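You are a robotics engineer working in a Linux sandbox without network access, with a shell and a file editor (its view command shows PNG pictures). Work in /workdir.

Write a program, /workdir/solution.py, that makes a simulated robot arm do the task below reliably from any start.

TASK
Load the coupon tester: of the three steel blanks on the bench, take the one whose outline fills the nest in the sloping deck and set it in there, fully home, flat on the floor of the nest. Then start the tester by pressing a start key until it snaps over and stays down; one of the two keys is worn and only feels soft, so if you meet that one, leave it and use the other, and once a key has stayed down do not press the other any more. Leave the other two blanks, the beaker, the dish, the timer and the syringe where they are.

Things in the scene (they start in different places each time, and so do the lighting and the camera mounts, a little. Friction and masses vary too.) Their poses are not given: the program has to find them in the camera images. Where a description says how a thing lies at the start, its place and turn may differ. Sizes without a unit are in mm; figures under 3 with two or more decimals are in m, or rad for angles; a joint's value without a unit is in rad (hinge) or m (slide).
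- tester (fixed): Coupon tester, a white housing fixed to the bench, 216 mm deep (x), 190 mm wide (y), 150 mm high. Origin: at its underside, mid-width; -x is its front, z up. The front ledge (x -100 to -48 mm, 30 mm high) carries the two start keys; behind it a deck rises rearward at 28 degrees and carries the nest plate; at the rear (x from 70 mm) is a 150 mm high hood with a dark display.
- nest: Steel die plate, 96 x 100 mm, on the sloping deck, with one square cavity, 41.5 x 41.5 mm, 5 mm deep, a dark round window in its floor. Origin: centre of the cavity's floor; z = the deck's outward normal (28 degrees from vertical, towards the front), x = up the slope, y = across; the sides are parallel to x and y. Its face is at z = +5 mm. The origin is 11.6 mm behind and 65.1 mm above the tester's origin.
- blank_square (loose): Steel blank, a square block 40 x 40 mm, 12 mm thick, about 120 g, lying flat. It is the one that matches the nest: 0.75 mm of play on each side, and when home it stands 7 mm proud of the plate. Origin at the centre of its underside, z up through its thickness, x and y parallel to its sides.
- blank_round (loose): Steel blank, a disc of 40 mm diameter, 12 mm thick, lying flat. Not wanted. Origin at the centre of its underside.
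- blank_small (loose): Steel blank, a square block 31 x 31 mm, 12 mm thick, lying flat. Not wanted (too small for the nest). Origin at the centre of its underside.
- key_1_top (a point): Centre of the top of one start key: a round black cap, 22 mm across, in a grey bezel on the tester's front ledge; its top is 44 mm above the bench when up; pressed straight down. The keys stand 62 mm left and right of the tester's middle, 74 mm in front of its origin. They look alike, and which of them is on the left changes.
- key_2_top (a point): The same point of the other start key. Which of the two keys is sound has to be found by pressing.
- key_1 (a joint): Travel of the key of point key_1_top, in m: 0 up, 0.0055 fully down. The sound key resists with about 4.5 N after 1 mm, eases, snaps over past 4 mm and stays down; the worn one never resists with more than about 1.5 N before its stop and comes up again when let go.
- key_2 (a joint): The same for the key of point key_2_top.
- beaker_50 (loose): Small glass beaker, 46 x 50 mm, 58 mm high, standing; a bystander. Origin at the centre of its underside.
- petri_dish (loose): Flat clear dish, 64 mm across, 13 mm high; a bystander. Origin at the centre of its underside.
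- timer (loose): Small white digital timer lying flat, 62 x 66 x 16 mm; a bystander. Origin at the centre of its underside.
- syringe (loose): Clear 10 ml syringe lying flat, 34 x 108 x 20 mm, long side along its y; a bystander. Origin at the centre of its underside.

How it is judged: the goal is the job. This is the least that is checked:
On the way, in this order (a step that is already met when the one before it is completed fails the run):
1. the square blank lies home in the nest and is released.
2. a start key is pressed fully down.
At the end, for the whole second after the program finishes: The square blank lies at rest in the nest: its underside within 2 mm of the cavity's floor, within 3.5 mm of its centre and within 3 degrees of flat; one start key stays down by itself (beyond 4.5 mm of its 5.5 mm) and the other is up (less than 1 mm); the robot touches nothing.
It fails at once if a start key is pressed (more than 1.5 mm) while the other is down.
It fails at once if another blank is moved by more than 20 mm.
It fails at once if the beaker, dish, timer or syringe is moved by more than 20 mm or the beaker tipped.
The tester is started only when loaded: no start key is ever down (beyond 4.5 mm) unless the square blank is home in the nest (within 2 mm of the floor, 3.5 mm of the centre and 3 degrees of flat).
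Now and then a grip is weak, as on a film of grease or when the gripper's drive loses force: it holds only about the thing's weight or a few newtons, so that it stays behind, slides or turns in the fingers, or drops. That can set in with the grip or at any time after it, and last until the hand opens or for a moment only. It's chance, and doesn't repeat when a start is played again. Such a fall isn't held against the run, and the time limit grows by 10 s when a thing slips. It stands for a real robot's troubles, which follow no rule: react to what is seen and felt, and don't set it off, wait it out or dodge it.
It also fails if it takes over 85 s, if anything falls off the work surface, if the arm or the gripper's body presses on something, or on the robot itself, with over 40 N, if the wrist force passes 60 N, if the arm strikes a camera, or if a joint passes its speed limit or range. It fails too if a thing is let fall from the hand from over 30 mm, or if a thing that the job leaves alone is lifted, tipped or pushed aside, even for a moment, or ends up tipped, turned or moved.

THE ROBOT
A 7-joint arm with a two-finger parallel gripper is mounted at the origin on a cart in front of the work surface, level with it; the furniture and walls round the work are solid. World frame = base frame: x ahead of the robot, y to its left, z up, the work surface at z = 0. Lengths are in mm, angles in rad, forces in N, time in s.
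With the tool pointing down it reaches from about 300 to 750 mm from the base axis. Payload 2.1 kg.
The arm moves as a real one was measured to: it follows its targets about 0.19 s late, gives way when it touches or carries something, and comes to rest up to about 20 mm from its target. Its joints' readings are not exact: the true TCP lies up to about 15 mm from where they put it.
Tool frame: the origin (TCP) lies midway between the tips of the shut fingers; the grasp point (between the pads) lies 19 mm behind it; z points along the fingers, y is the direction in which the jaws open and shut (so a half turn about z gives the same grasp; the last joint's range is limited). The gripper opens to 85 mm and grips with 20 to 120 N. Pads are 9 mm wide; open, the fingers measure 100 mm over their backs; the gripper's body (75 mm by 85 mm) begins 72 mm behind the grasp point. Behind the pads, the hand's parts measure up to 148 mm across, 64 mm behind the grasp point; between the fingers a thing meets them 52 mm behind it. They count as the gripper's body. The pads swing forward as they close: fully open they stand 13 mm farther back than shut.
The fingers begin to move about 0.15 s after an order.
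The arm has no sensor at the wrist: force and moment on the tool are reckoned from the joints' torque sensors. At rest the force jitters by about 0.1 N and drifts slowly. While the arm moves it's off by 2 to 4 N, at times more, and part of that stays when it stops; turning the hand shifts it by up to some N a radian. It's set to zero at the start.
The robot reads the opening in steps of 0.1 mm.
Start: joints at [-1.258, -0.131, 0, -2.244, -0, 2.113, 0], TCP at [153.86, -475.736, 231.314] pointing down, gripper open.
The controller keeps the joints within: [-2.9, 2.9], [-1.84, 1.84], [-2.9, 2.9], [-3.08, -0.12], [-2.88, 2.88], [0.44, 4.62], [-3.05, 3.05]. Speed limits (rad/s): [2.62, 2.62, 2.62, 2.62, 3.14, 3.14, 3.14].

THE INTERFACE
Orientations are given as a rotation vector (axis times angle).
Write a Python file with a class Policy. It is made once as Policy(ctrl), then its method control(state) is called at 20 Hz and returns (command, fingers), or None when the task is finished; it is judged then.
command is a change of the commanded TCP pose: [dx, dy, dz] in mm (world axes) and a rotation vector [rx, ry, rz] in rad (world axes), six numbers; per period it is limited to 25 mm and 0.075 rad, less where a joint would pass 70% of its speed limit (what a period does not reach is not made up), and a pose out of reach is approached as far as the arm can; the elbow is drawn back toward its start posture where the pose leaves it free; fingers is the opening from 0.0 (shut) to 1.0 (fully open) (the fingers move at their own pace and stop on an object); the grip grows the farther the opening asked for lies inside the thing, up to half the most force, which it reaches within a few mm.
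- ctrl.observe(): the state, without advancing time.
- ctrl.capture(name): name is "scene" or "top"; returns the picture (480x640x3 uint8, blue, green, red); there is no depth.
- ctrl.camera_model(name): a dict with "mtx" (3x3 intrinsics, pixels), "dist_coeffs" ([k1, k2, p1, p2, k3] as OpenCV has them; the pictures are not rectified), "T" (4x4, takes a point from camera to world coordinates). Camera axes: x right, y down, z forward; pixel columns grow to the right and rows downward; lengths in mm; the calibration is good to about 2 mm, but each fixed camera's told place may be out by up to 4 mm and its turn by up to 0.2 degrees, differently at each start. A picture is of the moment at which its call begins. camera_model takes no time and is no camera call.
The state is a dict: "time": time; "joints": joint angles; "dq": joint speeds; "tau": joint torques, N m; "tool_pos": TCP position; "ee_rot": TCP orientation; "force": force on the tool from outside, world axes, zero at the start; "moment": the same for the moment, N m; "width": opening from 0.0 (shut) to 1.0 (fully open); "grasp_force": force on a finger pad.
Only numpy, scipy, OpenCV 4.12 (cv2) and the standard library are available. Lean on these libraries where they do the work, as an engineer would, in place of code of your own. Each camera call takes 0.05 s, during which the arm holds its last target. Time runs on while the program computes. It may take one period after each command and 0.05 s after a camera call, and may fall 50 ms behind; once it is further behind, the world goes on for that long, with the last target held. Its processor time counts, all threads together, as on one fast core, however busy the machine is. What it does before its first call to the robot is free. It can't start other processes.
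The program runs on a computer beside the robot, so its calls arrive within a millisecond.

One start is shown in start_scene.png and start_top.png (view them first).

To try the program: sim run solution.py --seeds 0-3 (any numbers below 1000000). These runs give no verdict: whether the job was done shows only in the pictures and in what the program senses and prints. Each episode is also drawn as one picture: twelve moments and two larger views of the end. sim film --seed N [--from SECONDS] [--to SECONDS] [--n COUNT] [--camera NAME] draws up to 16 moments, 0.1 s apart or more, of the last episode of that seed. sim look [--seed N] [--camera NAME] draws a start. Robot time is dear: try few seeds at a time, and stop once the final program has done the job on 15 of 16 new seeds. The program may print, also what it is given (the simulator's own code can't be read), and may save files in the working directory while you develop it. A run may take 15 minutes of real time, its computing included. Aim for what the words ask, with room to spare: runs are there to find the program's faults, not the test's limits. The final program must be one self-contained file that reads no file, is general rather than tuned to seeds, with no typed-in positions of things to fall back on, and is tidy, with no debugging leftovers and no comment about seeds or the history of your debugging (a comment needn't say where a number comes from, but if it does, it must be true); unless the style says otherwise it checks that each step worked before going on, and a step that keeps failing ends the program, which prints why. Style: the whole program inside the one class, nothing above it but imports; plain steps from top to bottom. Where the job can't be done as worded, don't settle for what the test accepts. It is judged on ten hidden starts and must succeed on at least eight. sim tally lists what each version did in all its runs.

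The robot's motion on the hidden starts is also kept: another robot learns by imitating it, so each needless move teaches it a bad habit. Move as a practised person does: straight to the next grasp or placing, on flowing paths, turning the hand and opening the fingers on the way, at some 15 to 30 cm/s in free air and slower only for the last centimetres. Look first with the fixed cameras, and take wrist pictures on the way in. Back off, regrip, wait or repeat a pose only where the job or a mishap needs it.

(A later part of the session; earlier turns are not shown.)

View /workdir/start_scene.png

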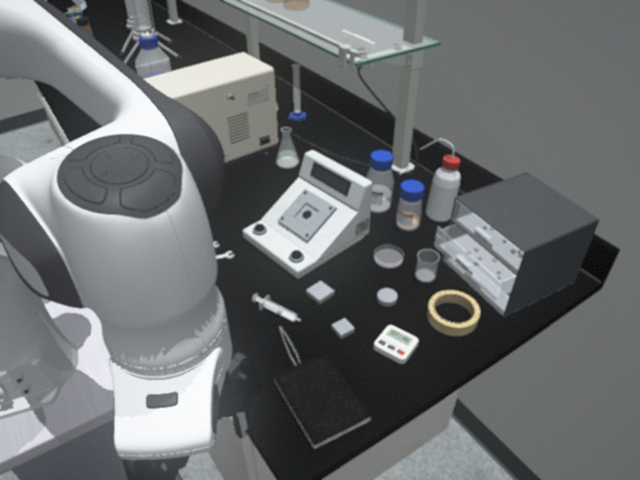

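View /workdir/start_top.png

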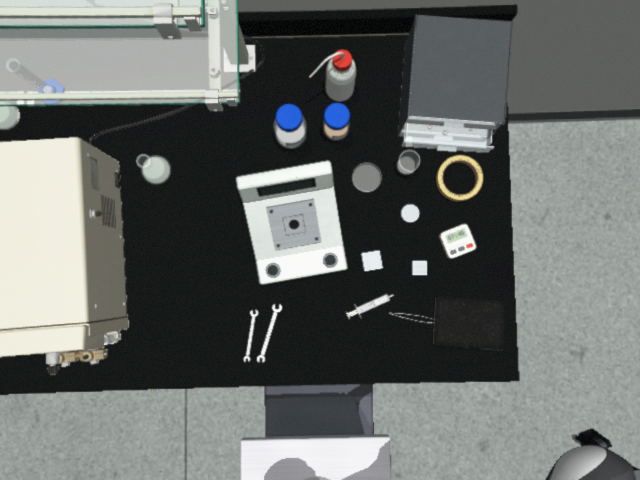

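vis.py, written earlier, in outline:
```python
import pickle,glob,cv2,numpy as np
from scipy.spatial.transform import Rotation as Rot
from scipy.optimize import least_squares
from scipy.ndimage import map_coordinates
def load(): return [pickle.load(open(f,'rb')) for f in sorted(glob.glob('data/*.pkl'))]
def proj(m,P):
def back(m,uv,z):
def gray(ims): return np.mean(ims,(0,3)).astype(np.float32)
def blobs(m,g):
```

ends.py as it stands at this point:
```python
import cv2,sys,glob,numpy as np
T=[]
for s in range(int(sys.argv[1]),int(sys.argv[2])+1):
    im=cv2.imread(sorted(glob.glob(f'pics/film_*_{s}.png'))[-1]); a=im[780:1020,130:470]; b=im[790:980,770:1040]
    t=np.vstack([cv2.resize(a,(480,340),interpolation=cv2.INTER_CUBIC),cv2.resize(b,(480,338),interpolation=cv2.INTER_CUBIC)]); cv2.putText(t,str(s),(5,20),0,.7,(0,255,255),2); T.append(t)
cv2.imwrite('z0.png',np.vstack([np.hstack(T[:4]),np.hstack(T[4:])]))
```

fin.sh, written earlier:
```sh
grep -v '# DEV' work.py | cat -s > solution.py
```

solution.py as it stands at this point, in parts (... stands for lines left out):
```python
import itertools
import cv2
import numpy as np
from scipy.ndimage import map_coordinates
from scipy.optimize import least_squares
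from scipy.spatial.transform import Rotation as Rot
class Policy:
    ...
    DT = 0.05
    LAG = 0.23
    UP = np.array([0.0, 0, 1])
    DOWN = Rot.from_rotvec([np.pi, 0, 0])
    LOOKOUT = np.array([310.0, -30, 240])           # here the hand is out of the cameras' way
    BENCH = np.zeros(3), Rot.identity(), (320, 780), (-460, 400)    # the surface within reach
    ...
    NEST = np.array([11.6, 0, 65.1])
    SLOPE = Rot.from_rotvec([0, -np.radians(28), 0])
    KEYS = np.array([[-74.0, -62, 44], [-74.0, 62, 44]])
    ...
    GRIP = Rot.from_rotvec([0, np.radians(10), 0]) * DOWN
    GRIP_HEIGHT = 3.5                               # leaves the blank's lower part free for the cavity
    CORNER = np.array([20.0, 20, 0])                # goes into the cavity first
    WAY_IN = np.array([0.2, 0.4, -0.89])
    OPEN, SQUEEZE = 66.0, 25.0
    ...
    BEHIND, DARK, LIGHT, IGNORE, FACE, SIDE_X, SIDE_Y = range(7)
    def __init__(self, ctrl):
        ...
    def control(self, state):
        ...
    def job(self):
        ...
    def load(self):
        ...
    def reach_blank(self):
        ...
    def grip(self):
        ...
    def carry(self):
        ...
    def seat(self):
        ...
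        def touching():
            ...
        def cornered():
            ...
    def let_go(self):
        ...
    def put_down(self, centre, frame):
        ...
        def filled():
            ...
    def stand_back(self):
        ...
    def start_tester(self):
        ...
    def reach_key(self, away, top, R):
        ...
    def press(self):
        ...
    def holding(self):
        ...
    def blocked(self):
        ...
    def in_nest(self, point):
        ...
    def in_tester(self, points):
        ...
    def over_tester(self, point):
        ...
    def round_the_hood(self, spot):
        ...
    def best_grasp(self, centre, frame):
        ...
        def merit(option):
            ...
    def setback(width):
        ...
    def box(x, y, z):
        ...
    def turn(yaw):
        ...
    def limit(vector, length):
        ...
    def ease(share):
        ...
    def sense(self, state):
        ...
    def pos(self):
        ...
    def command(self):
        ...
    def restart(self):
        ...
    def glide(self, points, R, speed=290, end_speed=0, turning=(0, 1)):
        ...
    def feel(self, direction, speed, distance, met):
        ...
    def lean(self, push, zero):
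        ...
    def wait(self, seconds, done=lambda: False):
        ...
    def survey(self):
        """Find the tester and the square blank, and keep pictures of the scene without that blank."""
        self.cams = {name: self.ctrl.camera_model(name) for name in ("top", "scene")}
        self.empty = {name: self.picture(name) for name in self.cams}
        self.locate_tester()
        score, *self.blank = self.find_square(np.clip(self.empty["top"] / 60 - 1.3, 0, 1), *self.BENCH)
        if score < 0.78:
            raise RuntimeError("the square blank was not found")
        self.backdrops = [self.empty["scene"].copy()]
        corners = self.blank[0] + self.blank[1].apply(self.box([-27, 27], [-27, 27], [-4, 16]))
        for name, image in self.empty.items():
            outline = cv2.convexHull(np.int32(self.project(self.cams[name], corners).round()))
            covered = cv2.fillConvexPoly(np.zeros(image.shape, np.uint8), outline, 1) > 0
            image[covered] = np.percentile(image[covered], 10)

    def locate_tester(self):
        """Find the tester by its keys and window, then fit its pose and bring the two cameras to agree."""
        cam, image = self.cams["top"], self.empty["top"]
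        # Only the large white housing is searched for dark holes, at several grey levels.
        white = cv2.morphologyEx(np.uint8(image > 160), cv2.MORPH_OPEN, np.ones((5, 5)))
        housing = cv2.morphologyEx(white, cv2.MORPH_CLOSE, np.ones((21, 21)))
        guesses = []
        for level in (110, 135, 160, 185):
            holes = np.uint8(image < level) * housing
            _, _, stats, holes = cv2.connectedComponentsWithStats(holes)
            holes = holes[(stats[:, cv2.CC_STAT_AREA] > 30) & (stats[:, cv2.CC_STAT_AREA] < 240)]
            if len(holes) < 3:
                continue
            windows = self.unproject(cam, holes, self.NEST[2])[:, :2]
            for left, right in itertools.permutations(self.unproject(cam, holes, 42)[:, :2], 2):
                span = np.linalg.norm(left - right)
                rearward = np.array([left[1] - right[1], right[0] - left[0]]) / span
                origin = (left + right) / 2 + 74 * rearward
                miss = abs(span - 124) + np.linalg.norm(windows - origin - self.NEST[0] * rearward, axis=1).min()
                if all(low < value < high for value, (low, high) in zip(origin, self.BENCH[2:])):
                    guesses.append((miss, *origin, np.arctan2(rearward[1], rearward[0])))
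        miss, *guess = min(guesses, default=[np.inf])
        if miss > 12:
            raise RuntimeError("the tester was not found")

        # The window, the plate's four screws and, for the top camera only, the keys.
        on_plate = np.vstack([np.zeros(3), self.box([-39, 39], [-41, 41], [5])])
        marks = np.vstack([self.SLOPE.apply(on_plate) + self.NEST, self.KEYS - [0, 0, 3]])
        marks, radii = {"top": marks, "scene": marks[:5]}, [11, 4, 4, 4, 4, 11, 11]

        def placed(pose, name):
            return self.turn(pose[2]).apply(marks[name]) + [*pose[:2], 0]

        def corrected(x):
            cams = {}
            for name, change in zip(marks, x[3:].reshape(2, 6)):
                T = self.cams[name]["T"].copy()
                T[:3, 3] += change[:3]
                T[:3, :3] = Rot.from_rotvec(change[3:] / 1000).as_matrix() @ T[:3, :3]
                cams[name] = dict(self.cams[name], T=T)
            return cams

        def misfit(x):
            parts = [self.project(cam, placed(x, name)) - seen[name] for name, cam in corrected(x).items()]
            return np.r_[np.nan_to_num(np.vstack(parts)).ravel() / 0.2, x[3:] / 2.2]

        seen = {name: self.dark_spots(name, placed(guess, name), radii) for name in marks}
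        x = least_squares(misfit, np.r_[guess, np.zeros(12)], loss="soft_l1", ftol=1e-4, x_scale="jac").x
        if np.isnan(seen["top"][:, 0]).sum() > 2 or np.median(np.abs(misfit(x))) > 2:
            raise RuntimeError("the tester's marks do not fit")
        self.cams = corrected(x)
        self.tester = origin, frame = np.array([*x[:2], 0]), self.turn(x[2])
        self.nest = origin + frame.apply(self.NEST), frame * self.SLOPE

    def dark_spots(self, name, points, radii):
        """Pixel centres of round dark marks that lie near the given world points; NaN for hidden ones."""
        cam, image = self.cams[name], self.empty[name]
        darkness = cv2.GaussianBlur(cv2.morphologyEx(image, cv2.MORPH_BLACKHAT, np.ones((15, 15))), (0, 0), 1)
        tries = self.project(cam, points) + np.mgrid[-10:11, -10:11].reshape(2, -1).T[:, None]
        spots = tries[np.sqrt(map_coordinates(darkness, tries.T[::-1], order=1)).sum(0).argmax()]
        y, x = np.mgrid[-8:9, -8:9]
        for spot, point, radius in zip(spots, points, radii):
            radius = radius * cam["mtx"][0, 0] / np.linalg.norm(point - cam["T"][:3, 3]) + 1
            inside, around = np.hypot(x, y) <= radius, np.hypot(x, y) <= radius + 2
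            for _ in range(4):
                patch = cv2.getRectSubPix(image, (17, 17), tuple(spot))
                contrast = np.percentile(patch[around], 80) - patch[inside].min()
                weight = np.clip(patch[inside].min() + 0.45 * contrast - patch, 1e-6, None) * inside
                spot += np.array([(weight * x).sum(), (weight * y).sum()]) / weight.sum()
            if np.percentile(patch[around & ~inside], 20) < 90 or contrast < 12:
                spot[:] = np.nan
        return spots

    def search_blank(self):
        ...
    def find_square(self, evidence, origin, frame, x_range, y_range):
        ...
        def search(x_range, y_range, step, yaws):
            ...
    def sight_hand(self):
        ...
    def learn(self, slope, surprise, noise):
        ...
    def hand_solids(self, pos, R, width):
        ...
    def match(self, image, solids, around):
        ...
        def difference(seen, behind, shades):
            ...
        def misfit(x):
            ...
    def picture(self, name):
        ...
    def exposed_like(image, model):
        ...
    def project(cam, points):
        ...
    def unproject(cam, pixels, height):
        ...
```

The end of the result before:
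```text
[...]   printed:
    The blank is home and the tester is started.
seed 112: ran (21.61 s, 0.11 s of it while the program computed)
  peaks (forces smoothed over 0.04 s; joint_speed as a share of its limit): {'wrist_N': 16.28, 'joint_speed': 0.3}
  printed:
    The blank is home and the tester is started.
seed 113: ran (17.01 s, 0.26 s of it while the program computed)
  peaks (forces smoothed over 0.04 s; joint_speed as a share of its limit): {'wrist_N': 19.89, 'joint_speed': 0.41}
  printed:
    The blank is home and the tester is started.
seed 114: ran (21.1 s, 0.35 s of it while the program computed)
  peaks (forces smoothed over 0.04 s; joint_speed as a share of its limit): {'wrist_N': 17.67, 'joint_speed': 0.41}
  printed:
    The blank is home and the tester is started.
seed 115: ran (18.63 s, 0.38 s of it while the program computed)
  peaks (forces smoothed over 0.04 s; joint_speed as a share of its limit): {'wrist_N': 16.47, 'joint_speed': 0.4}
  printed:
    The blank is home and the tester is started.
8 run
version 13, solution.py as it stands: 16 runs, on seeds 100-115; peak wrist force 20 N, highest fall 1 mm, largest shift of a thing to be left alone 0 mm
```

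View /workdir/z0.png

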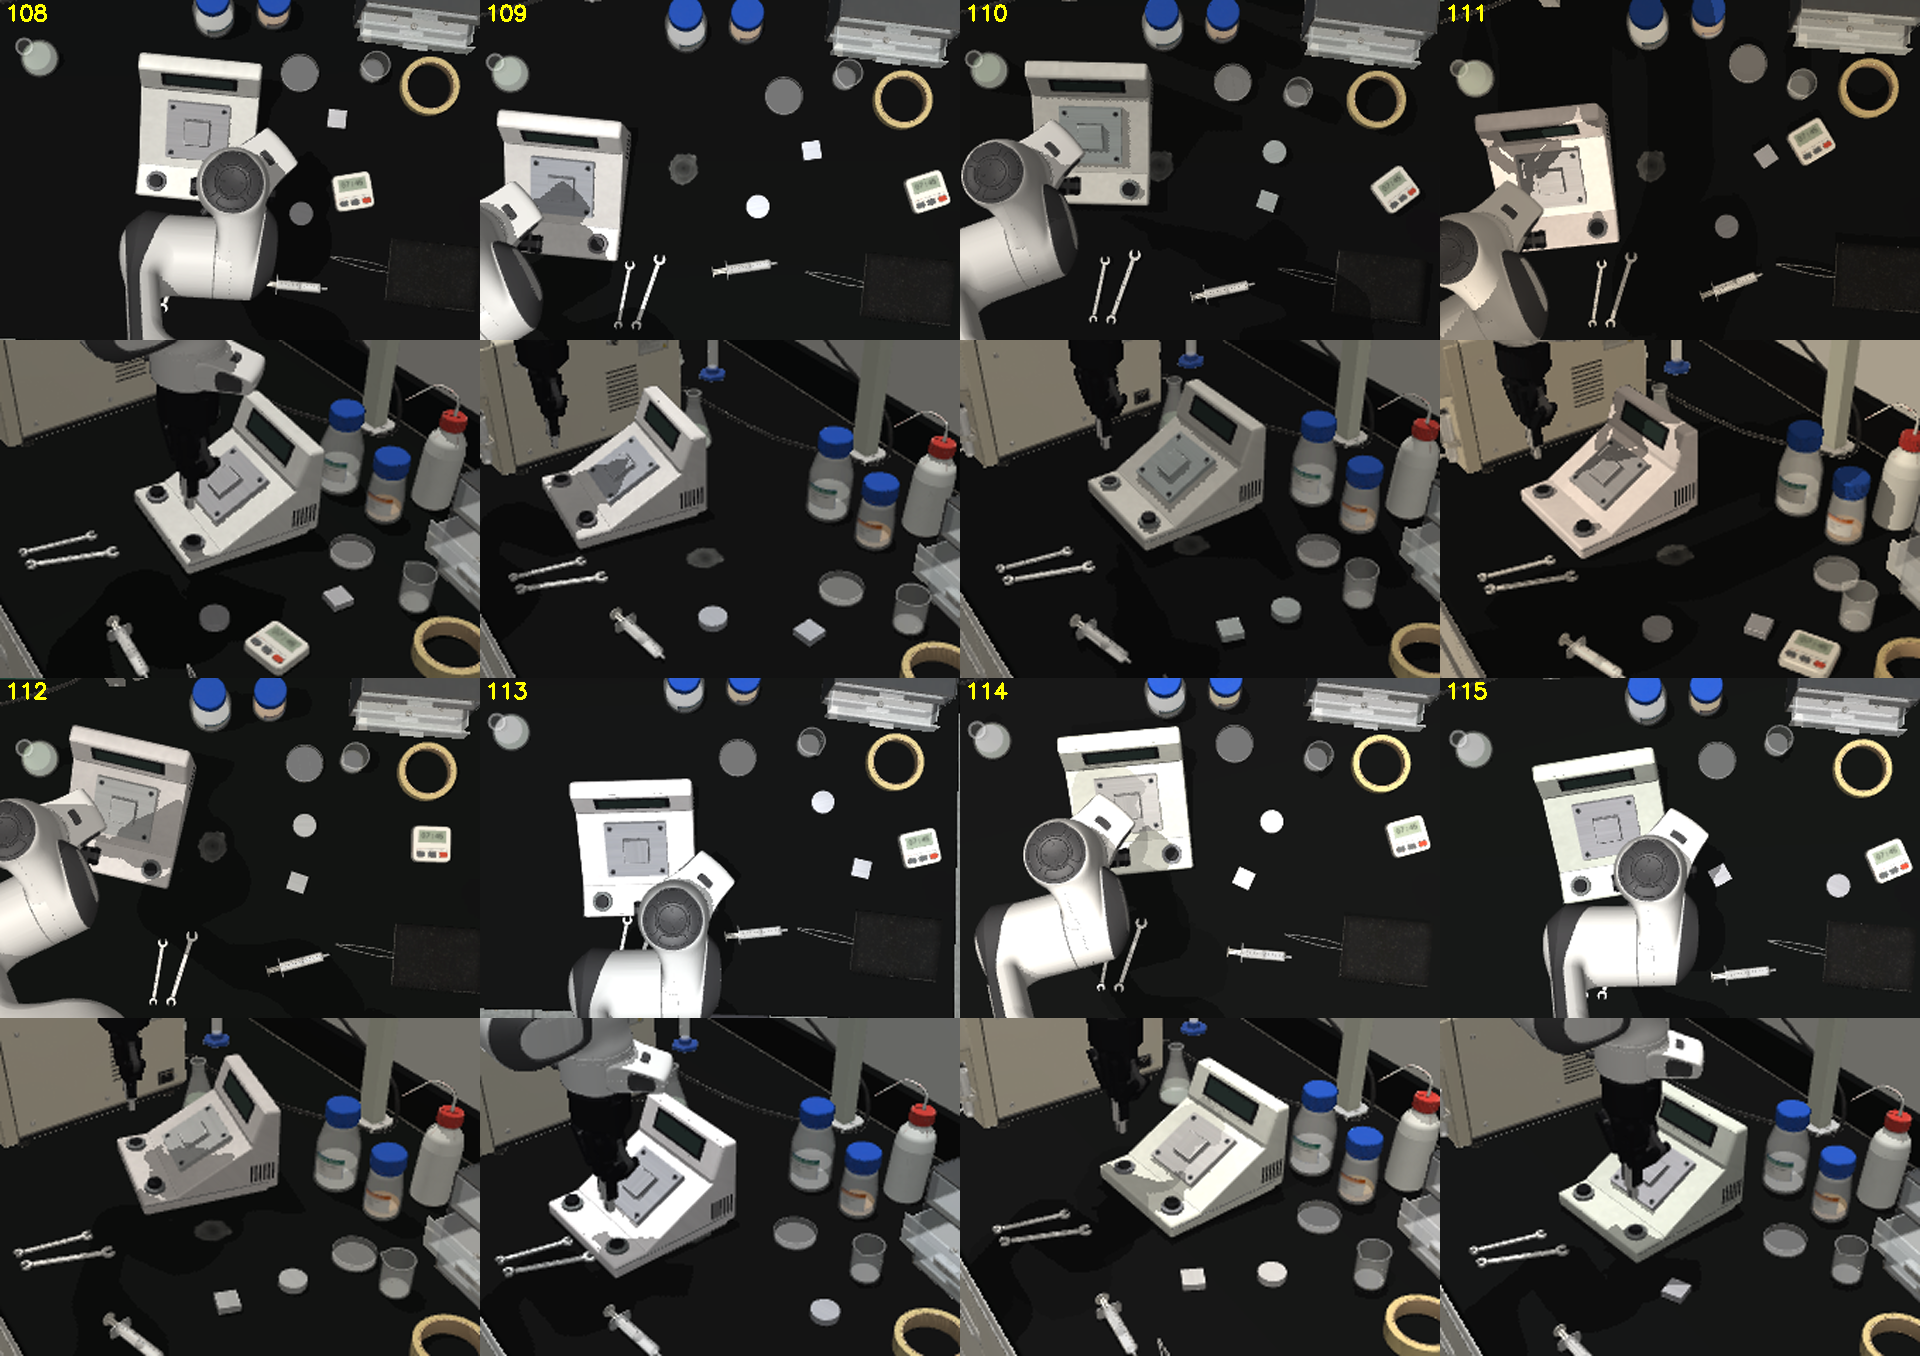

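```bash
cd /workdir; sim look --seed 111 --camera top; f=$(ls -t pics/* | head -1); python3 - "$f" <<'E'
from vis import *; import solution,sys
im=cv2.imread(sys.argv[1]); g=im.mean(2); print(im.shape,'bench',np.median(g[150:350,350:450]))
n,l,st,c=cv2.connectedComponentsWithStats(np.uint8(g>80))
for k in range(n):
    if 150<st[k,4]<480: print(c[k].round(),st[k,4],np.median(g[l==k]))
class C:
    def __init__(s,M,I): s.M=M; s.I=I
    def camera_model(s,n): return s.M[n]
    def capture(s,n): return s.I[n]
D=load()
for gain in (.85,.75,.65,1.2):
    ok=0
    for d in D:
        p=solution.Policy.__new__(solution.Policy); p.ctrl=C({n:d[n+'_m'] for n in('top','scene')},{n:np.clip(d[n][0]*gain,0,255).astype(np.uint8) for n in('top','scene')})
        try: p.survey(); ok+=1
        except RuntimeError as e: pass
    print(gain,ok)
E
sed -n 1,135p solution.py; wc -l solution.py
```

```text
picture: /workdir/pics/look_2.png
(480, 640, 3) bench 26.666666666666668
[348. 117.] 269 93.66666666666667
[344. 136.] 257 151.33333333333334
[417. 178.] 443 141.0
[389. 234.] 234 202.0
[467. 242.] 387 199.33333333333334
[359. 288.] 292 204.0
[278. 336.] 344 202.66666666666666
[259. 339.] 253 193.33333333333334
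[362. 333.] 386 203.0
0.85 11
0.75 3
0.65 0
1.2 16
import itertools

import cv2
import numpy as np
from scipy.ndimage import map_coordinates
from scipy.optimize import least_squares
from scipy.spatial.transform import Rotation as Rot

class Policy:
    """Sets the square blank into the tester's nest, then starts the tester. Units: mm, rad, N, s.

    The steps are generators: each `yield` lets one control period pass. They move `self.ref`, the
    wanted TCP pose in the cameras' world, and `command` makes the arm follow it. A pose of a thing
    is a pair (origin, rotation).
    """

    DT = 0.05
    LAG = 0.23
    UP = np.array([0.0, 0, 1])
    DOWN = Rot.from_rotvec([np.pi, 0, 0])
    LOOKOUT = np.array([310.0, -30, 240])           # here the hand is out of the cameras' way
    BENCH = np.zeros(3), Rot.identity(), (320, 780), (-460, 400)    # the surface within reach

    # In the tester's frame; the key nearer to the blanks comes first.
    NEST = np.array([11.6, 0, 65.1])
    SLOPE = Rot.from_rotvec([0, -np.radians(28), 0])
    KEYS = np.array([[-74.0, -62, 44], [-74.0, 62, 44]])

    # In the blank's frame. The hand leans so that the wrist is not stretched straight at the nest.
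    GRIP = Rot.from_rotvec([0, np.radians(10), 0]) * DOWN
    GRIP_HEIGHT = 3.5                               # leaves the blank's lower part free for the cavity
    CORNER = np.array([20.0, 20, 0])                # goes into the cavity first
    WAY_IN = np.array([0.2, 0.4, -0.89])
    OPEN, SQUEEZE = 66.0, 25.0

    # What a pixel of the drawn hand shows.
    BEHIND, DARK, LIGHT, IGNORE, FACE, SIDE_X, SIDE_Y = range(7)

    def __init__(self, ctrl):
        self.ctrl = ctrl
        state = ctrl.observe()
        self.history = [state] * 12
        self.sense(state)
        # True TCP minus the arm's reading of it, and the covariance of that estimate.
        self.offset, self.doubt = np.array([0, 0, -4.0]), np.diag([8.0, 8.0, 2.5]) ** 2
        self.learnt_at = self.read, self.rot
        self.opening, self.in_hand, self.grip_width = self.width, None, None
        self.sent, self.sent_rot, self.goal = self.read, self.rot, self.read
        self.ref_rot, self.rot_bias, self.climb, self.leaning = self.rot, np.zeros(3), 0.0, False
        self.restart()
        self.steps = self.job()

    def control(self, state):
        self.sense(state)
        try:
            next(self.steps)
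            return self.command(), self.opening / 85
        except StopIteration:
            return None
        except RuntimeError as reason:
            print("Stopped:", reason)
            return None

    # ------------------------------------------------------------------ the job

    def job(self):
        self.survey()
        yield from self.load()
        yield from self.start_tester()
        print("The blank is home and the tester is started.")

    def load(self):
        """Pick the blank and seat it. After a mishap it goes back to the bench for a fresh grip."""
        yield from self.reach_blank()
        spot = self.blank
        for _ in range(7):
            on_bench = not self.over_tester(self.blank[0])
            if on_bench:
                spot = self.blank
            carried = (yield from self.grip()) and on_bench and (yield from self.carry())
            if carried and (yield from self.seat()):
                yield from self.let_go()
                return
            between_fingers = yield from self.put_down(*spot)
            if carried or not (on_bench and between_fingers):
                yield from self.stand_back()
                self.search_blank()
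                yield from self.reach_blank()
        raise RuntimeError("the blank could not be set into the nest")

    def reach_blank(self):
        """Lower the open fingers on both sides of the blank until their tips feel what it lies on."""
        centre, frame = self.blank = self.blank[0], self.best_grasp(*self.blank)
        normal, R = frame.apply(self.UP), frame * self.GRIP
        self.opening = self.OPEN
        low = centre + normal * 11 + R.apply(self.UP) * self.setback(self.OPEN)
        looks, seen = [140, 100, 65], False
        for _ in self.glide([low + normal * 190, low + normal * 170, low], R, turning=(0, 0.7), end_speed=18):
            if looks and np.linalg.norm(self.pos - centre) < looks[0]:
                looks.pop(0)
                seen |= self.sight_hand()
            if not (looks or seen):
                raise RuntimeError("the fingers were not seen above the blank")
            yield
        margin = 3 * np.sqrt(self.doubt[2, 2])
        touched = yield from self.feel(-normal, 18, 17 + margin, lambda: self.pad > 0.4)
        tips = self.box([-4.5, 4.5], [-self.OPEN / 2 - 7, self.OPEN / 2 + 7], [-self.setback(self.OPEN)])
        height = ((self.pos + self.rot.apply(tips) - centre) @ normal).min() + 0.5
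        self.grip_height = self.GRIP_HEIGHT
        if touched and abs(height) < margin and not self.over_tester(centre):
            self.learn(normal[None], np.array([-height]), 0.3)
        elif touched:
            self.grip_height = np.clip(height + 1, self.GRIP_HEIGHT, 6)
        self.restart()

    def grip(self):
        """Rise to the gripping height and close. True if the blank is held firmly."""
        centre, frame = self.blank
        normal, R = frame.apply(self.UP), frame * self.GRIP
        target = centre + normal * self.grip_height + R.apply(self.UP) * self.setback(40)
        yield from self.glide([target], R, speed=45)
        yield from self.wait(1.0, lambda: (target - self.pos) @ normal < 0.9 and self.velocity @ normal < 12)
        self.opening = self.SQUEEZE
        yield
        second_view = self.picture("scene")     # shows what the parked arm hid in the first
        yield from self.wait(0.6, lambda: self.pad > 50)
        yield
        if self.pad < 50 or not 33 < self.width < 42:
            print("The grip is not firm.")
            return False
        self.in_hand = self.rot.inv().apply(centre - self.pos) * [1, 0, 1]
        self.grip_width, self.backdrops = self.width, [self.empty["scene"], second_view]
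        return True

    def carry(self):
707 solution.py
```

```bash
cd /workdir; python3 - <<'E'
s=open('work.py').read()
def rep(a,b):
    global s
    assert a in s,a
    s=s.replace(a,b)
def sub(a,b,new):
    global s
    i=s.index(a); j=s.index(b,i); s=s[:i]+new+s[j:]
sub("        # Only the large white housing","        miss, *guess = min",'''        holes = [[0, 0]]
        for level in range(60, 200, 25):
            _, _, stats, centres = cv2.connectedComponentsWithStats(np.uint8(image < level))
            area, extent = stats[:, cv2.CC_STAT_AREA], stats[:, cv2.CC_STAT_WIDTH] * stats[:, cv2.CC_STAT_HEIGHT]
            for centre in centres[(area > 30) & (area < 240) & (area > 0.6 * extent)]:
                if np.linalg.norm(holes - centre, axis=1).min() > 1:
                    holes.append(centre)
        windows = self.unproject(cam, np.float64(holes), self.NEST[2])[:, :2]
        guesses = []
        for left, right in itertools.permutations(self.unproject(cam, np.float64(holes), 42)[:, :2], 2):
            span = np.linalg.norm(left - right)
            rearward = np.array([left[1] - right[1], right[0] - left[0]]) / span
            origin = (left + right) / 2 + 74 * rearward
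            if rearward[0] > 0.5 and all(low < value < high for value, (low, high) in zip(origin, self.BENCH[2:])):
                miss = abs(span - 124) + np.linalg.norm(windows - origin - self.NEST[0] * rearward, axis=1).min()
                guesses.append((miss, *origin, np.arctan2(rearward[1], rearward[0])))
''')
rep("holes = [[0, 0]]","holes = np.zeros((0, 2))")
rep("""                if np.linalg.norm(holes - centre, axis=1).min() > 1:
                    holes.append(centre)
""","""                if np.all(np.linalg.norm(holes - centre, axis=1) > 1):
                    holes = np.vstack([holes, centre])
        if len(holes) < 3:
            raise RuntimeError("the tester was not found")
""")
s=s.replace("np.float64(holes)","holes")
rep("""        score, *self.blank = self.find_square(np.clip(self.empty["top"] / 60 - 1.3, 0, 1), *self.BENCH)
""","""        finds = []
        for level in (108, 75, 55):             # the lower grey levels are for a blank in shadow
            finds.append(self.find_square(np.clip(1.8 * self.empty["top"] / level - 1.3, 0, 1), *self.BENCH))
            if finds[-1][0] > 0.9:
                break
        score, *self.blank = max(finds, key=lambda find: find[0])
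""")
rep("score < 0.78","score < 0.8")
rep("20) < 90 or contrast < 12","20) < 2.5 * contrast ** 0.5 + 45 or contrast < 12") if 0 else None
rep("np.percentile(patch[around & ~inside], 20) < 90 or contrast < 12","np.percentile(patch[around & ~inside], 20) < 65 or contrast < 12")
open('work.py','w').write(s)
E
cat > t4.py <<'E'
from vis import *; import work,time
class C:
    def __init__(s,M,I): s.M=M; s.I=I
    def camera_model(s,n): return s.M[n]
    def capture(s,n): return s.I[n]
D=[(d['top_m'],d['scene_m'],d['top'][0],d['scene'][0]) for d in load()]
def sv(d,f):
    p=work.Policy.__new__(work.Policy); p.ctrl=C(dict(top=d[0],scene=d[1]),dict(top=np.clip(f(d[2]),0,255).astype(np.uint8),scene=np.clip(f(d[3]),0,255).astype(np.uint8))); p.survey()
    return np.r_[p.tester[0][:2],np.degrees(p.tester[1].as_rotvec()[2]),p.blank[0][:2],np.degrees(p.blank[1].as_rotvec()[2])]
t=time.process_time(); B=[sv(d,lambda i:i) for d in D]; print(np.array(B),(time.process_time()-t)/16)
rng=np.random.default_rng(0); y,x=np.mgrid[:480,:640]
def shade(i):
    a=rng.uniform(0,6.3); m=np.float32(np.sin((x*np.cos(a)+y*np.sin(a))/45+rng.uniform(0,6))>0); return i*(1-.4*cv2.GaussianBlur(m,(0,0),1))[...,None]
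for name,f in [(g,(lambda i,g=g:i*g)) for g in(.85,.7,.55,1.2)]+[('shadow',shade)]*2:
    E=[];bad=[]
    for d,b in zip(D,B):
        try: e=sv(d,f)-b; e[5]=(e[5]+45)%90-45; E.append(np.abs(e))
        except RuntimeError as e: bad.append(str(e))
    print(name,len(E),np.max(E,0),bad)
E
OMP_NUM_THREADS=1 python3 t4.py
```

```text
[[ 590.97  133.88   12.78  660.   -127.     54.5 ]
 [ 567.91   99.72  -13.84  500.   -154.     50.5 ]
 [ 548.69  115.18    2.41  598.   -225.     60.  ]
 [ 584.28  174.35  -11.48  595.   -214.     61.  ]
 [ 615.36  172.8    -6.21  666.   -198.     12.  ]
 [ 608.82  114.53  -12.08  554.    -38.     13.  ]
 [ 585.53   12.13   -3.51  575.   -186.     36.5 ]
 [ 627.76   75.86   -7.8   489.   -167.     -3.  ]
 [ 558.86  188.82    8.33  541.      6.     42.  ]
 [ 540.56  193.09    7.89  583.   -203.     46.  ]
 [ 626.82   64.4   -10.27  562.   -344.     48.  ]
 [ 533.67   29.14  -13.34  504.   -251.     34.5 ]
 [ 634.84  191.86   -9.32  590.    -70.     42.  ]
 [ 612.7    88.49   -7.05  536.   -120.     84.5 ]
 [ 534.13  213.68   10.4   570.   -324.     48.  ]
 [ 623.54  133.9   -13.15  510.   -156.     45.  ]] 0.150266147125
0.85 16 [0.1  0.7  0.11 0.   0.   1.  ] []
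0.7 16 [0.05 0.37 0.04 0.   1.   1.  ] []
0.55 16 [0.1  0.75 0.04 0.   0.   1.  ] []
1.2 16 [0.16 0.72 0.1  1.   1.   0.  ] []
shadow 16 [0.68 1.38 0.07 1.   1.   1.  ] []
shadow 16 [0.76 1.11 0.11 1.   1.   1.  ] []
```

```bash
cd /workdir; sh fin.sh; sed -i 's/^class Policy:/\nclass Policy:/' solution.py; sed -n '/def survey/,/The window, the plate/p' solution.py; sim run solution.py --seeds 200-207 | grep -v "drawn\|printed"; python3 ends.py 200 207
```

View /workdir/z0.png

```text
    def survey(self):
        """Find the tester and the square blank, and keep pictures of the scene without that blank."""
        self.cams = {name: self.ctrl.camera_model(name) for name in ("top", "scene")}
        self.empty = {name: self.picture(name) for name in self.cams}
        self.locate_tester()
        finds = []
        for level in (108, 75, 55):             # the lower grey levels are for a blank in shadow
            finds.append(self.find_square(np.clip(1.8 * self.empty["top"] / level - 1.3, 0, 1), *self.BENCH))
            if finds[-1][0] > 0.9:
                break
        score, *self.blank = max(finds, key=lambda find: find[0])
        if score < 0.8:
            raise RuntimeError("the square blank was not found")
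        self.backdrops = [self.empty["scene"].copy()]
        corners = self.blank[0] + self.blank[1].apply(self.box([-27, 27], [-27, 27], [-4, 16]))
        for name, image in self.empty.items():
            outline = cv2.convexHull(np.int32(self.project(self.cams[name], corners).round()))
            covered = cv2.fillConvexPoly(np.zeros(image.shape, np.uint8), outline, 1) > 0
            image[covered] = np.percentile(image[covered], 10)

    def locate_tester(self):
        """Find the tester by its keys and window, then fit its pose and bring the two cameras to agree."""
        cam, image = self.cams["top"], self.empty["top"]
        holes = np.zeros((0, 2))
        for level in range(60, 200, 25):
            _, _, stats, centres = cv2.connectedComponentsWithStats(np.uint8(image < level))
            area, extent = stats[:, cv2.CC_STAT_AREA], stats[:, cv2.CC_STAT_WIDTH] * stats[:, cv2.CC_STAT_HEIGHT]
            for centre in centres[(area > 30) & (area < 240) & (area > 0.6 * extent)]:
                if np.all(np.linalg.norm(holes - centre, axis=1) > 1):
                    holes = np.vstack([holes, centre])
        if len(holes) < 3:
            raise RuntimeError("the tester was not found")
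        windows = self.unproject(cam, holes, self.NEST[2])[:, :2]
        guesses = []
        for left, right in itertools.permutations(self.unproject(cam, holes, 42)[:, :2], 2):
            span = np.linalg.norm(left - right)
            rearward = np.array([left[1] - right[1], right[0] - left[0]]) / span
            origin = (left + right) / 2 + 74 * rearward
            if rearward[0] > 0.5 and all(low < value < high for value, (low, high) in zip(origin, self.BENCH[2:])):
                miss = abs(span - 124) + np.linalg.norm(windows - origin - self.NEST[0] * rearward, axis=1).min()
                guesses.append((miss, *origin, np.arctan2(rearward[1], rearward[0])))
        miss, *guess = min(guesses, default=[np.inf])
        if miss > 12:
            raise RuntimeError("the tester was not found")

        # The window, the plate's four screws and, for the top camera only, the keys.
seed 200: ran (20.49 s, 0.09 s of it while the program computed)
  peaks (forces smoothed over 0.04 s; joint_speed as a share of its limit): {'wrist_N': 16.32, 'joint_speed': 0.34}
    The blank is home and the tester is started.
seed 201: ran (20.58 s, 0.18 s of it while the program computed)
  peaks (forces smoothed over 0.04 s; joint_speed as a share of its limit): {'wrist_N': 16.79, 'joint_speed': 0.38}
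    The blank is home and the tester is started.
seed 202: ran (18.03 s, 0.23 s of it while the program computed)
  peaks (forces smoothed over 0.04 s; joint_speed as a share of its limit): {'wrist_N': 16.94, 'joint_speed': 0.38}
    The blank is home and the tester is started.
seed 203: ran (20.52 s, 0.33 s of it while the program computed)
  peaks (forces smoothed over 0.04 s; joint_speed as a share of its limit): {'wrist_N': 17.21, 'joint_speed': 0.34}
    The blank is home and the tester is started.
seed 204: ran (20.85 s, 0.05 s of it while the program computed)
  peaks (forces smoothed over 0.04 s; joint_speed as a share of its limit): {'wrist_N': 15.27, 'joint_speed': 0.42}
    The blank is home and the tester is started.
seed 205: ran (22.24 s, 0.24 s of it while the program computed)
  peaks (forces smoothed over 0.04 s; joint_speed as a share of its limit): {'wrist_N': 18.34, 'joint_speed': 0.46}
    The blank is home and the tester is started.
seed 206: ran (21.42 s, 0.07 s of it while the program computed)
  peaks (forces smoothed over 0.04 s; joint_speed as a share of its limit): {'wrist_N': 16.78, 'joint_speed': 0.38}
    The grip gave way while carrying.
    The blank is home and the tester is started.
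seed 207: ran (17.52 s, 0.17 s of it while the program computed)
  peaks (forces smoothed over 0.04 s; joint_speed as a share of its limit): {'wrist_N': 16.38, 'joint_speed': 0.4}
    The blank is home and the tester is started.
8 run
```

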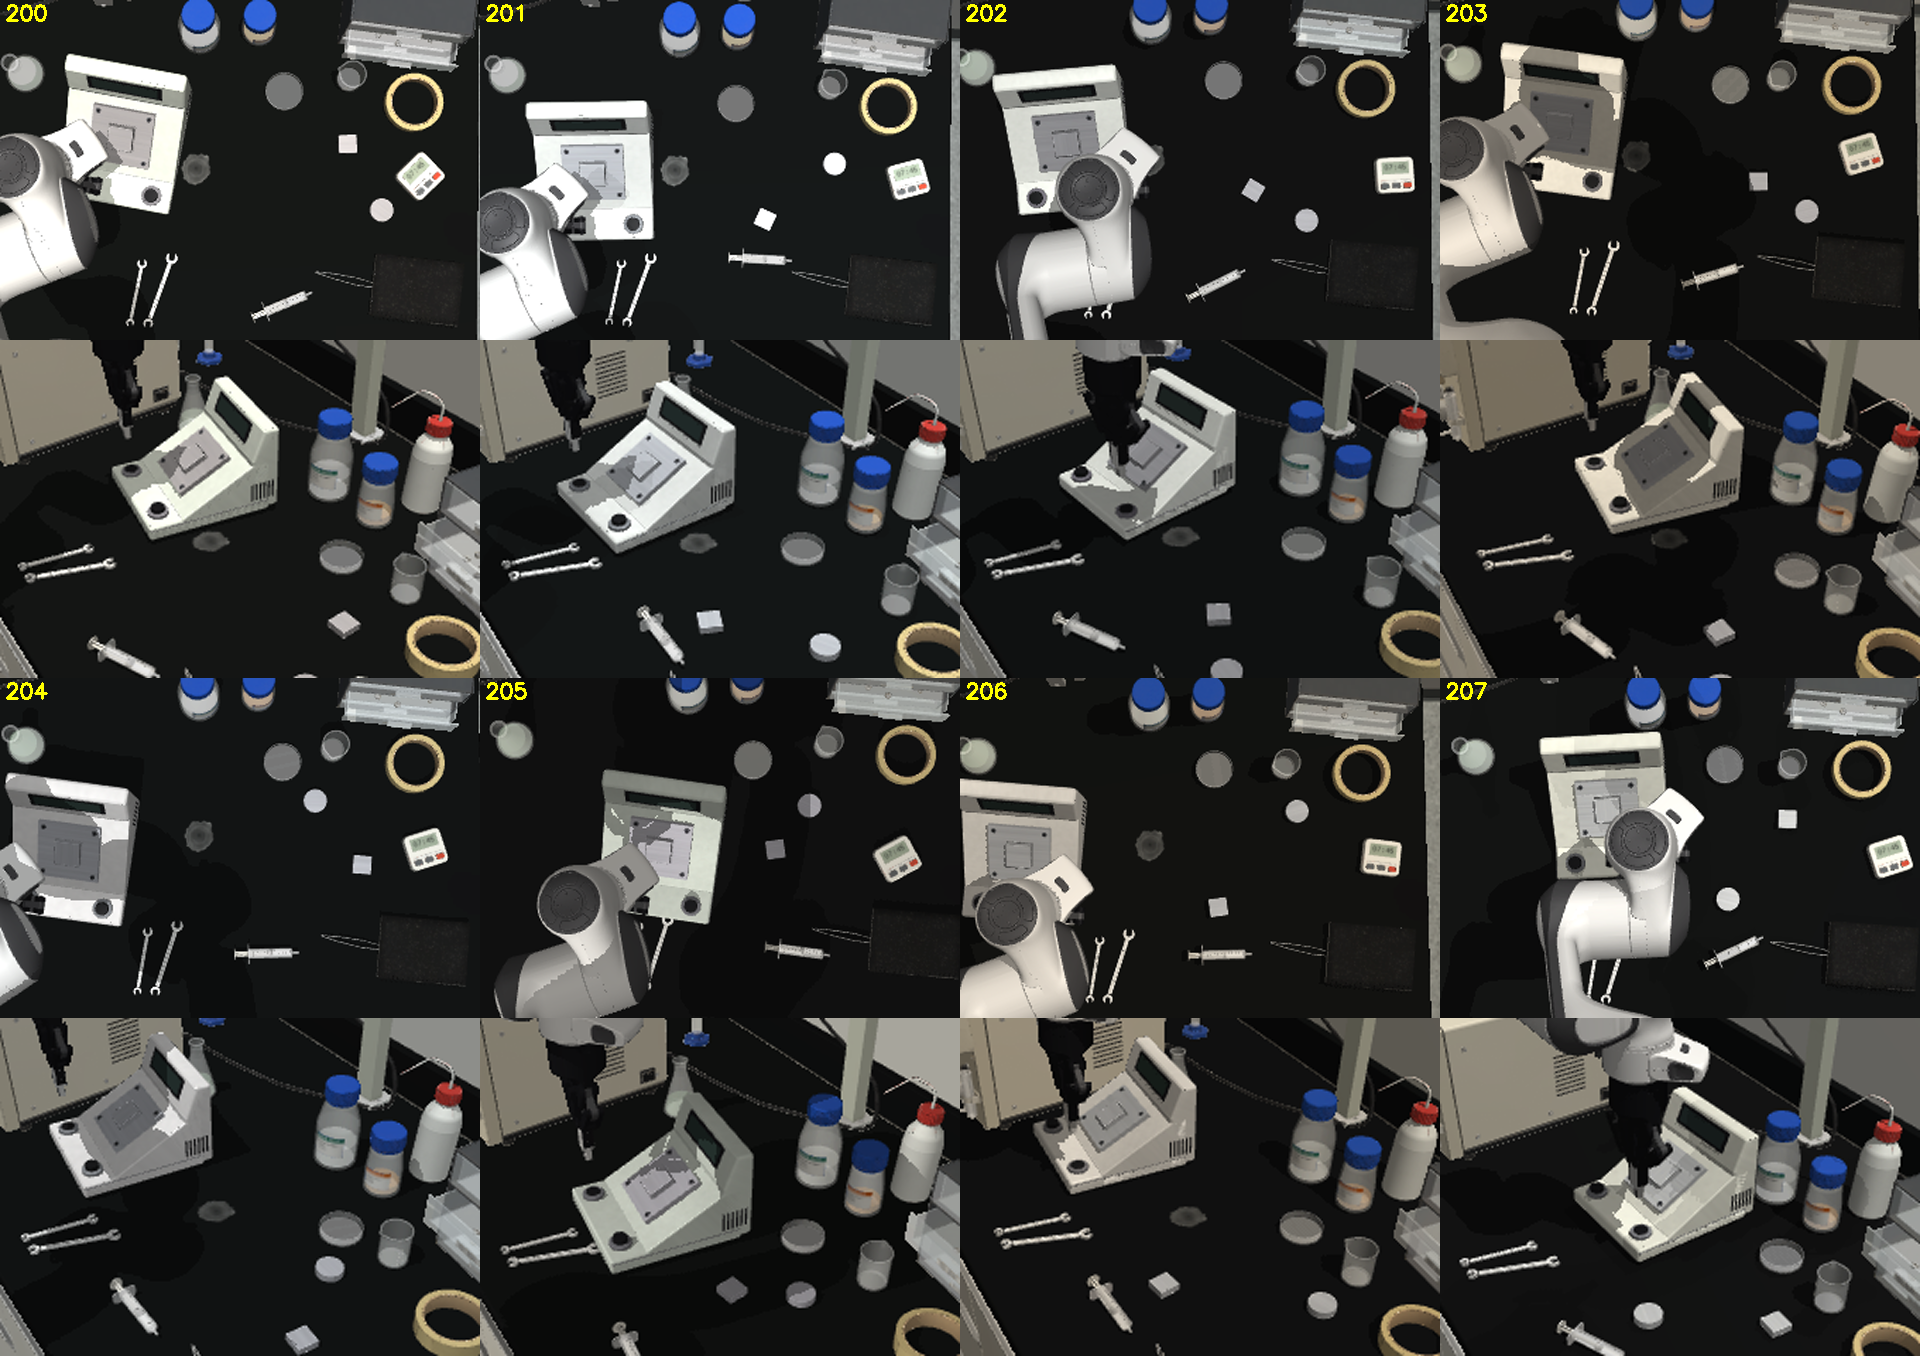

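```bash
cd /workdir; sim run solution.py --seeds 208-215 | grep -v "drawn\|printed"; python3 ends.py 208 215; sim tally | tail -1; grep -c "DEV\|seed" solution.py
```

View /workdir/z0.png

```text
seed 208: ran (17.43 s, 0.43 s of it while the program computed)
  peaks (forces smoothed over 0.04 s; joint_speed as a share of its limit): {'wrist_N': 17.21, 'joint_speed': 0.37}
    The blank is home and the tester is started.
seed 209: ran (17.76 s, 0.26 s of it while the program computed)
  peaks (forces smoothed over 0.04 s; joint_speed as a share of its limit): {'wrist_N': 16.33, 'joint_speed': 0.48}
    The blank is home and the tester is started.
seed 210: ran (17.34 s, 0.24 s of it while the program computed)
  peaks (forces smoothed over 0.04 s; joint_speed as a share of its limit): {'wrist_N': 19.49, 'joint_speed': 0.42}
    The blank is home and the tester is started.
seed 211: ran (20.39 s, 0.09 s of it while the program computed)
  peaks (forces smoothed over 0.04 s; joint_speed as a share of its limit): {'wrist_N': 17.93, 'joint_speed': 0.41}
    The blank is home and the tester is started.
seed 212: ran (18.08 s, 0.13 s of it while the program computed)
  peaks (forces smoothed over 0.04 s; joint_speed as a share of its limit): {'wrist_N': 16.96, 'joint_speed': 0.43}
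    The blank is home and the tester is started.
seed 213: ran (22.1 s)
  peaks (forces smoothed over 0.04 s; joint_speed as a share of its limit): {'wrist_N': 16.7, 'joint_speed': 0.37}
    The blank is home and the tester is started.
seed 214: ran (17.49 s, 0.14 s of it while the program computed)
  peaks (forces smoothed over 0.04 s; joint_speed as a share of its limit): {'wrist_N': 17.32, 'joint_speed': 0.43}
    The blank is home and the tester is started.
seed 215: ran (20.44 s, 0.09 s of it while the program computed)
  peaks (forces smoothed over 0.04 s; joint_speed as a share of its limit): {'wrist_N': 17.36, 'joint_speed': 0.42}
    The blank is home and the tester is started.
8 run
version 14, solution.py as it stands: 16 runs, on seeds 200-215; peak wrist force 20 N, highest fall 1 mm, largest shift of a thing to be left alone 0 mm
0
```

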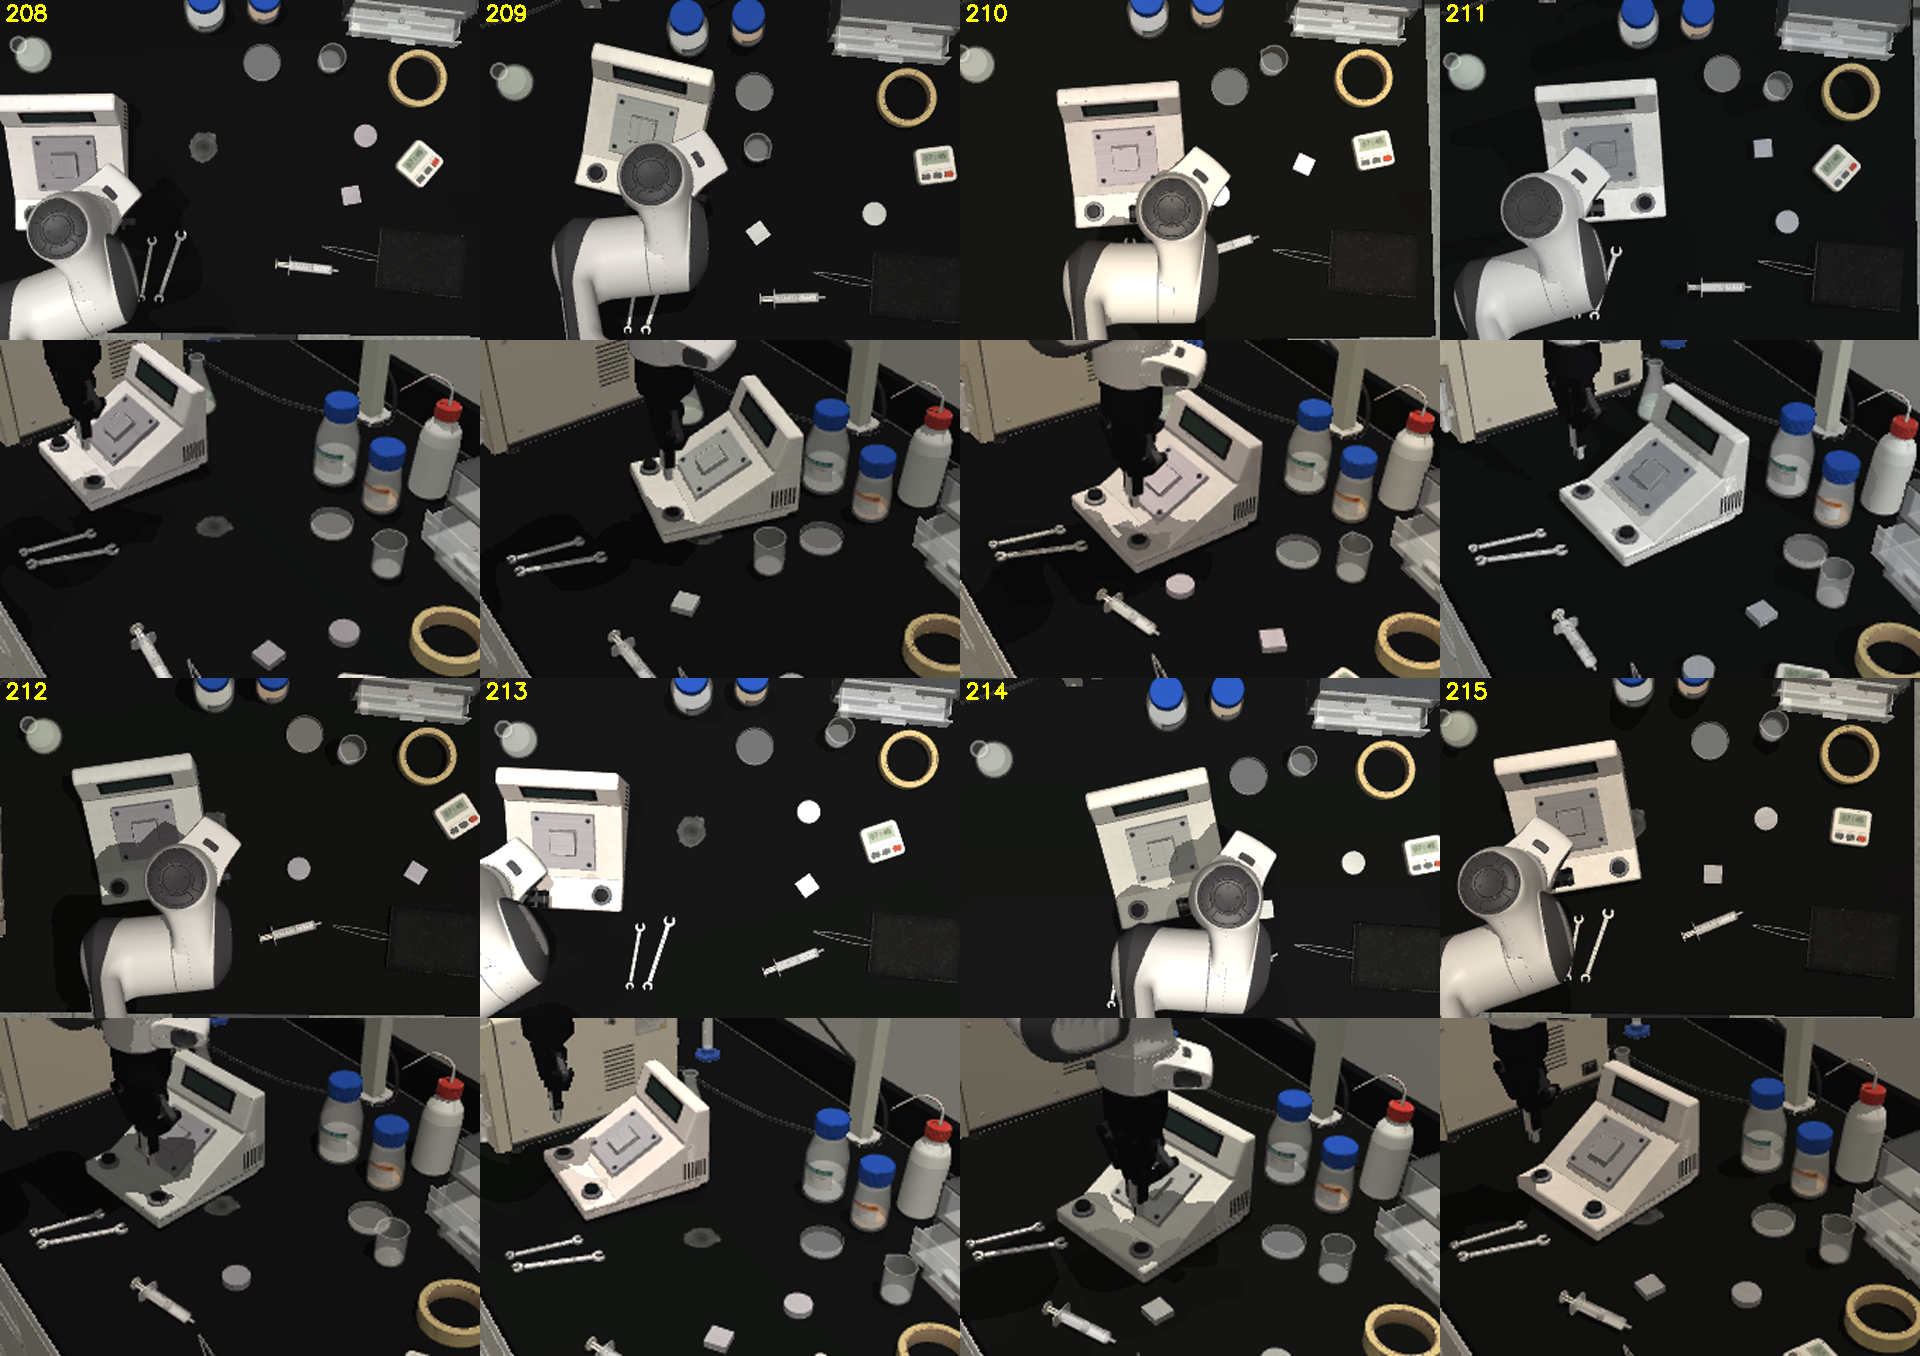

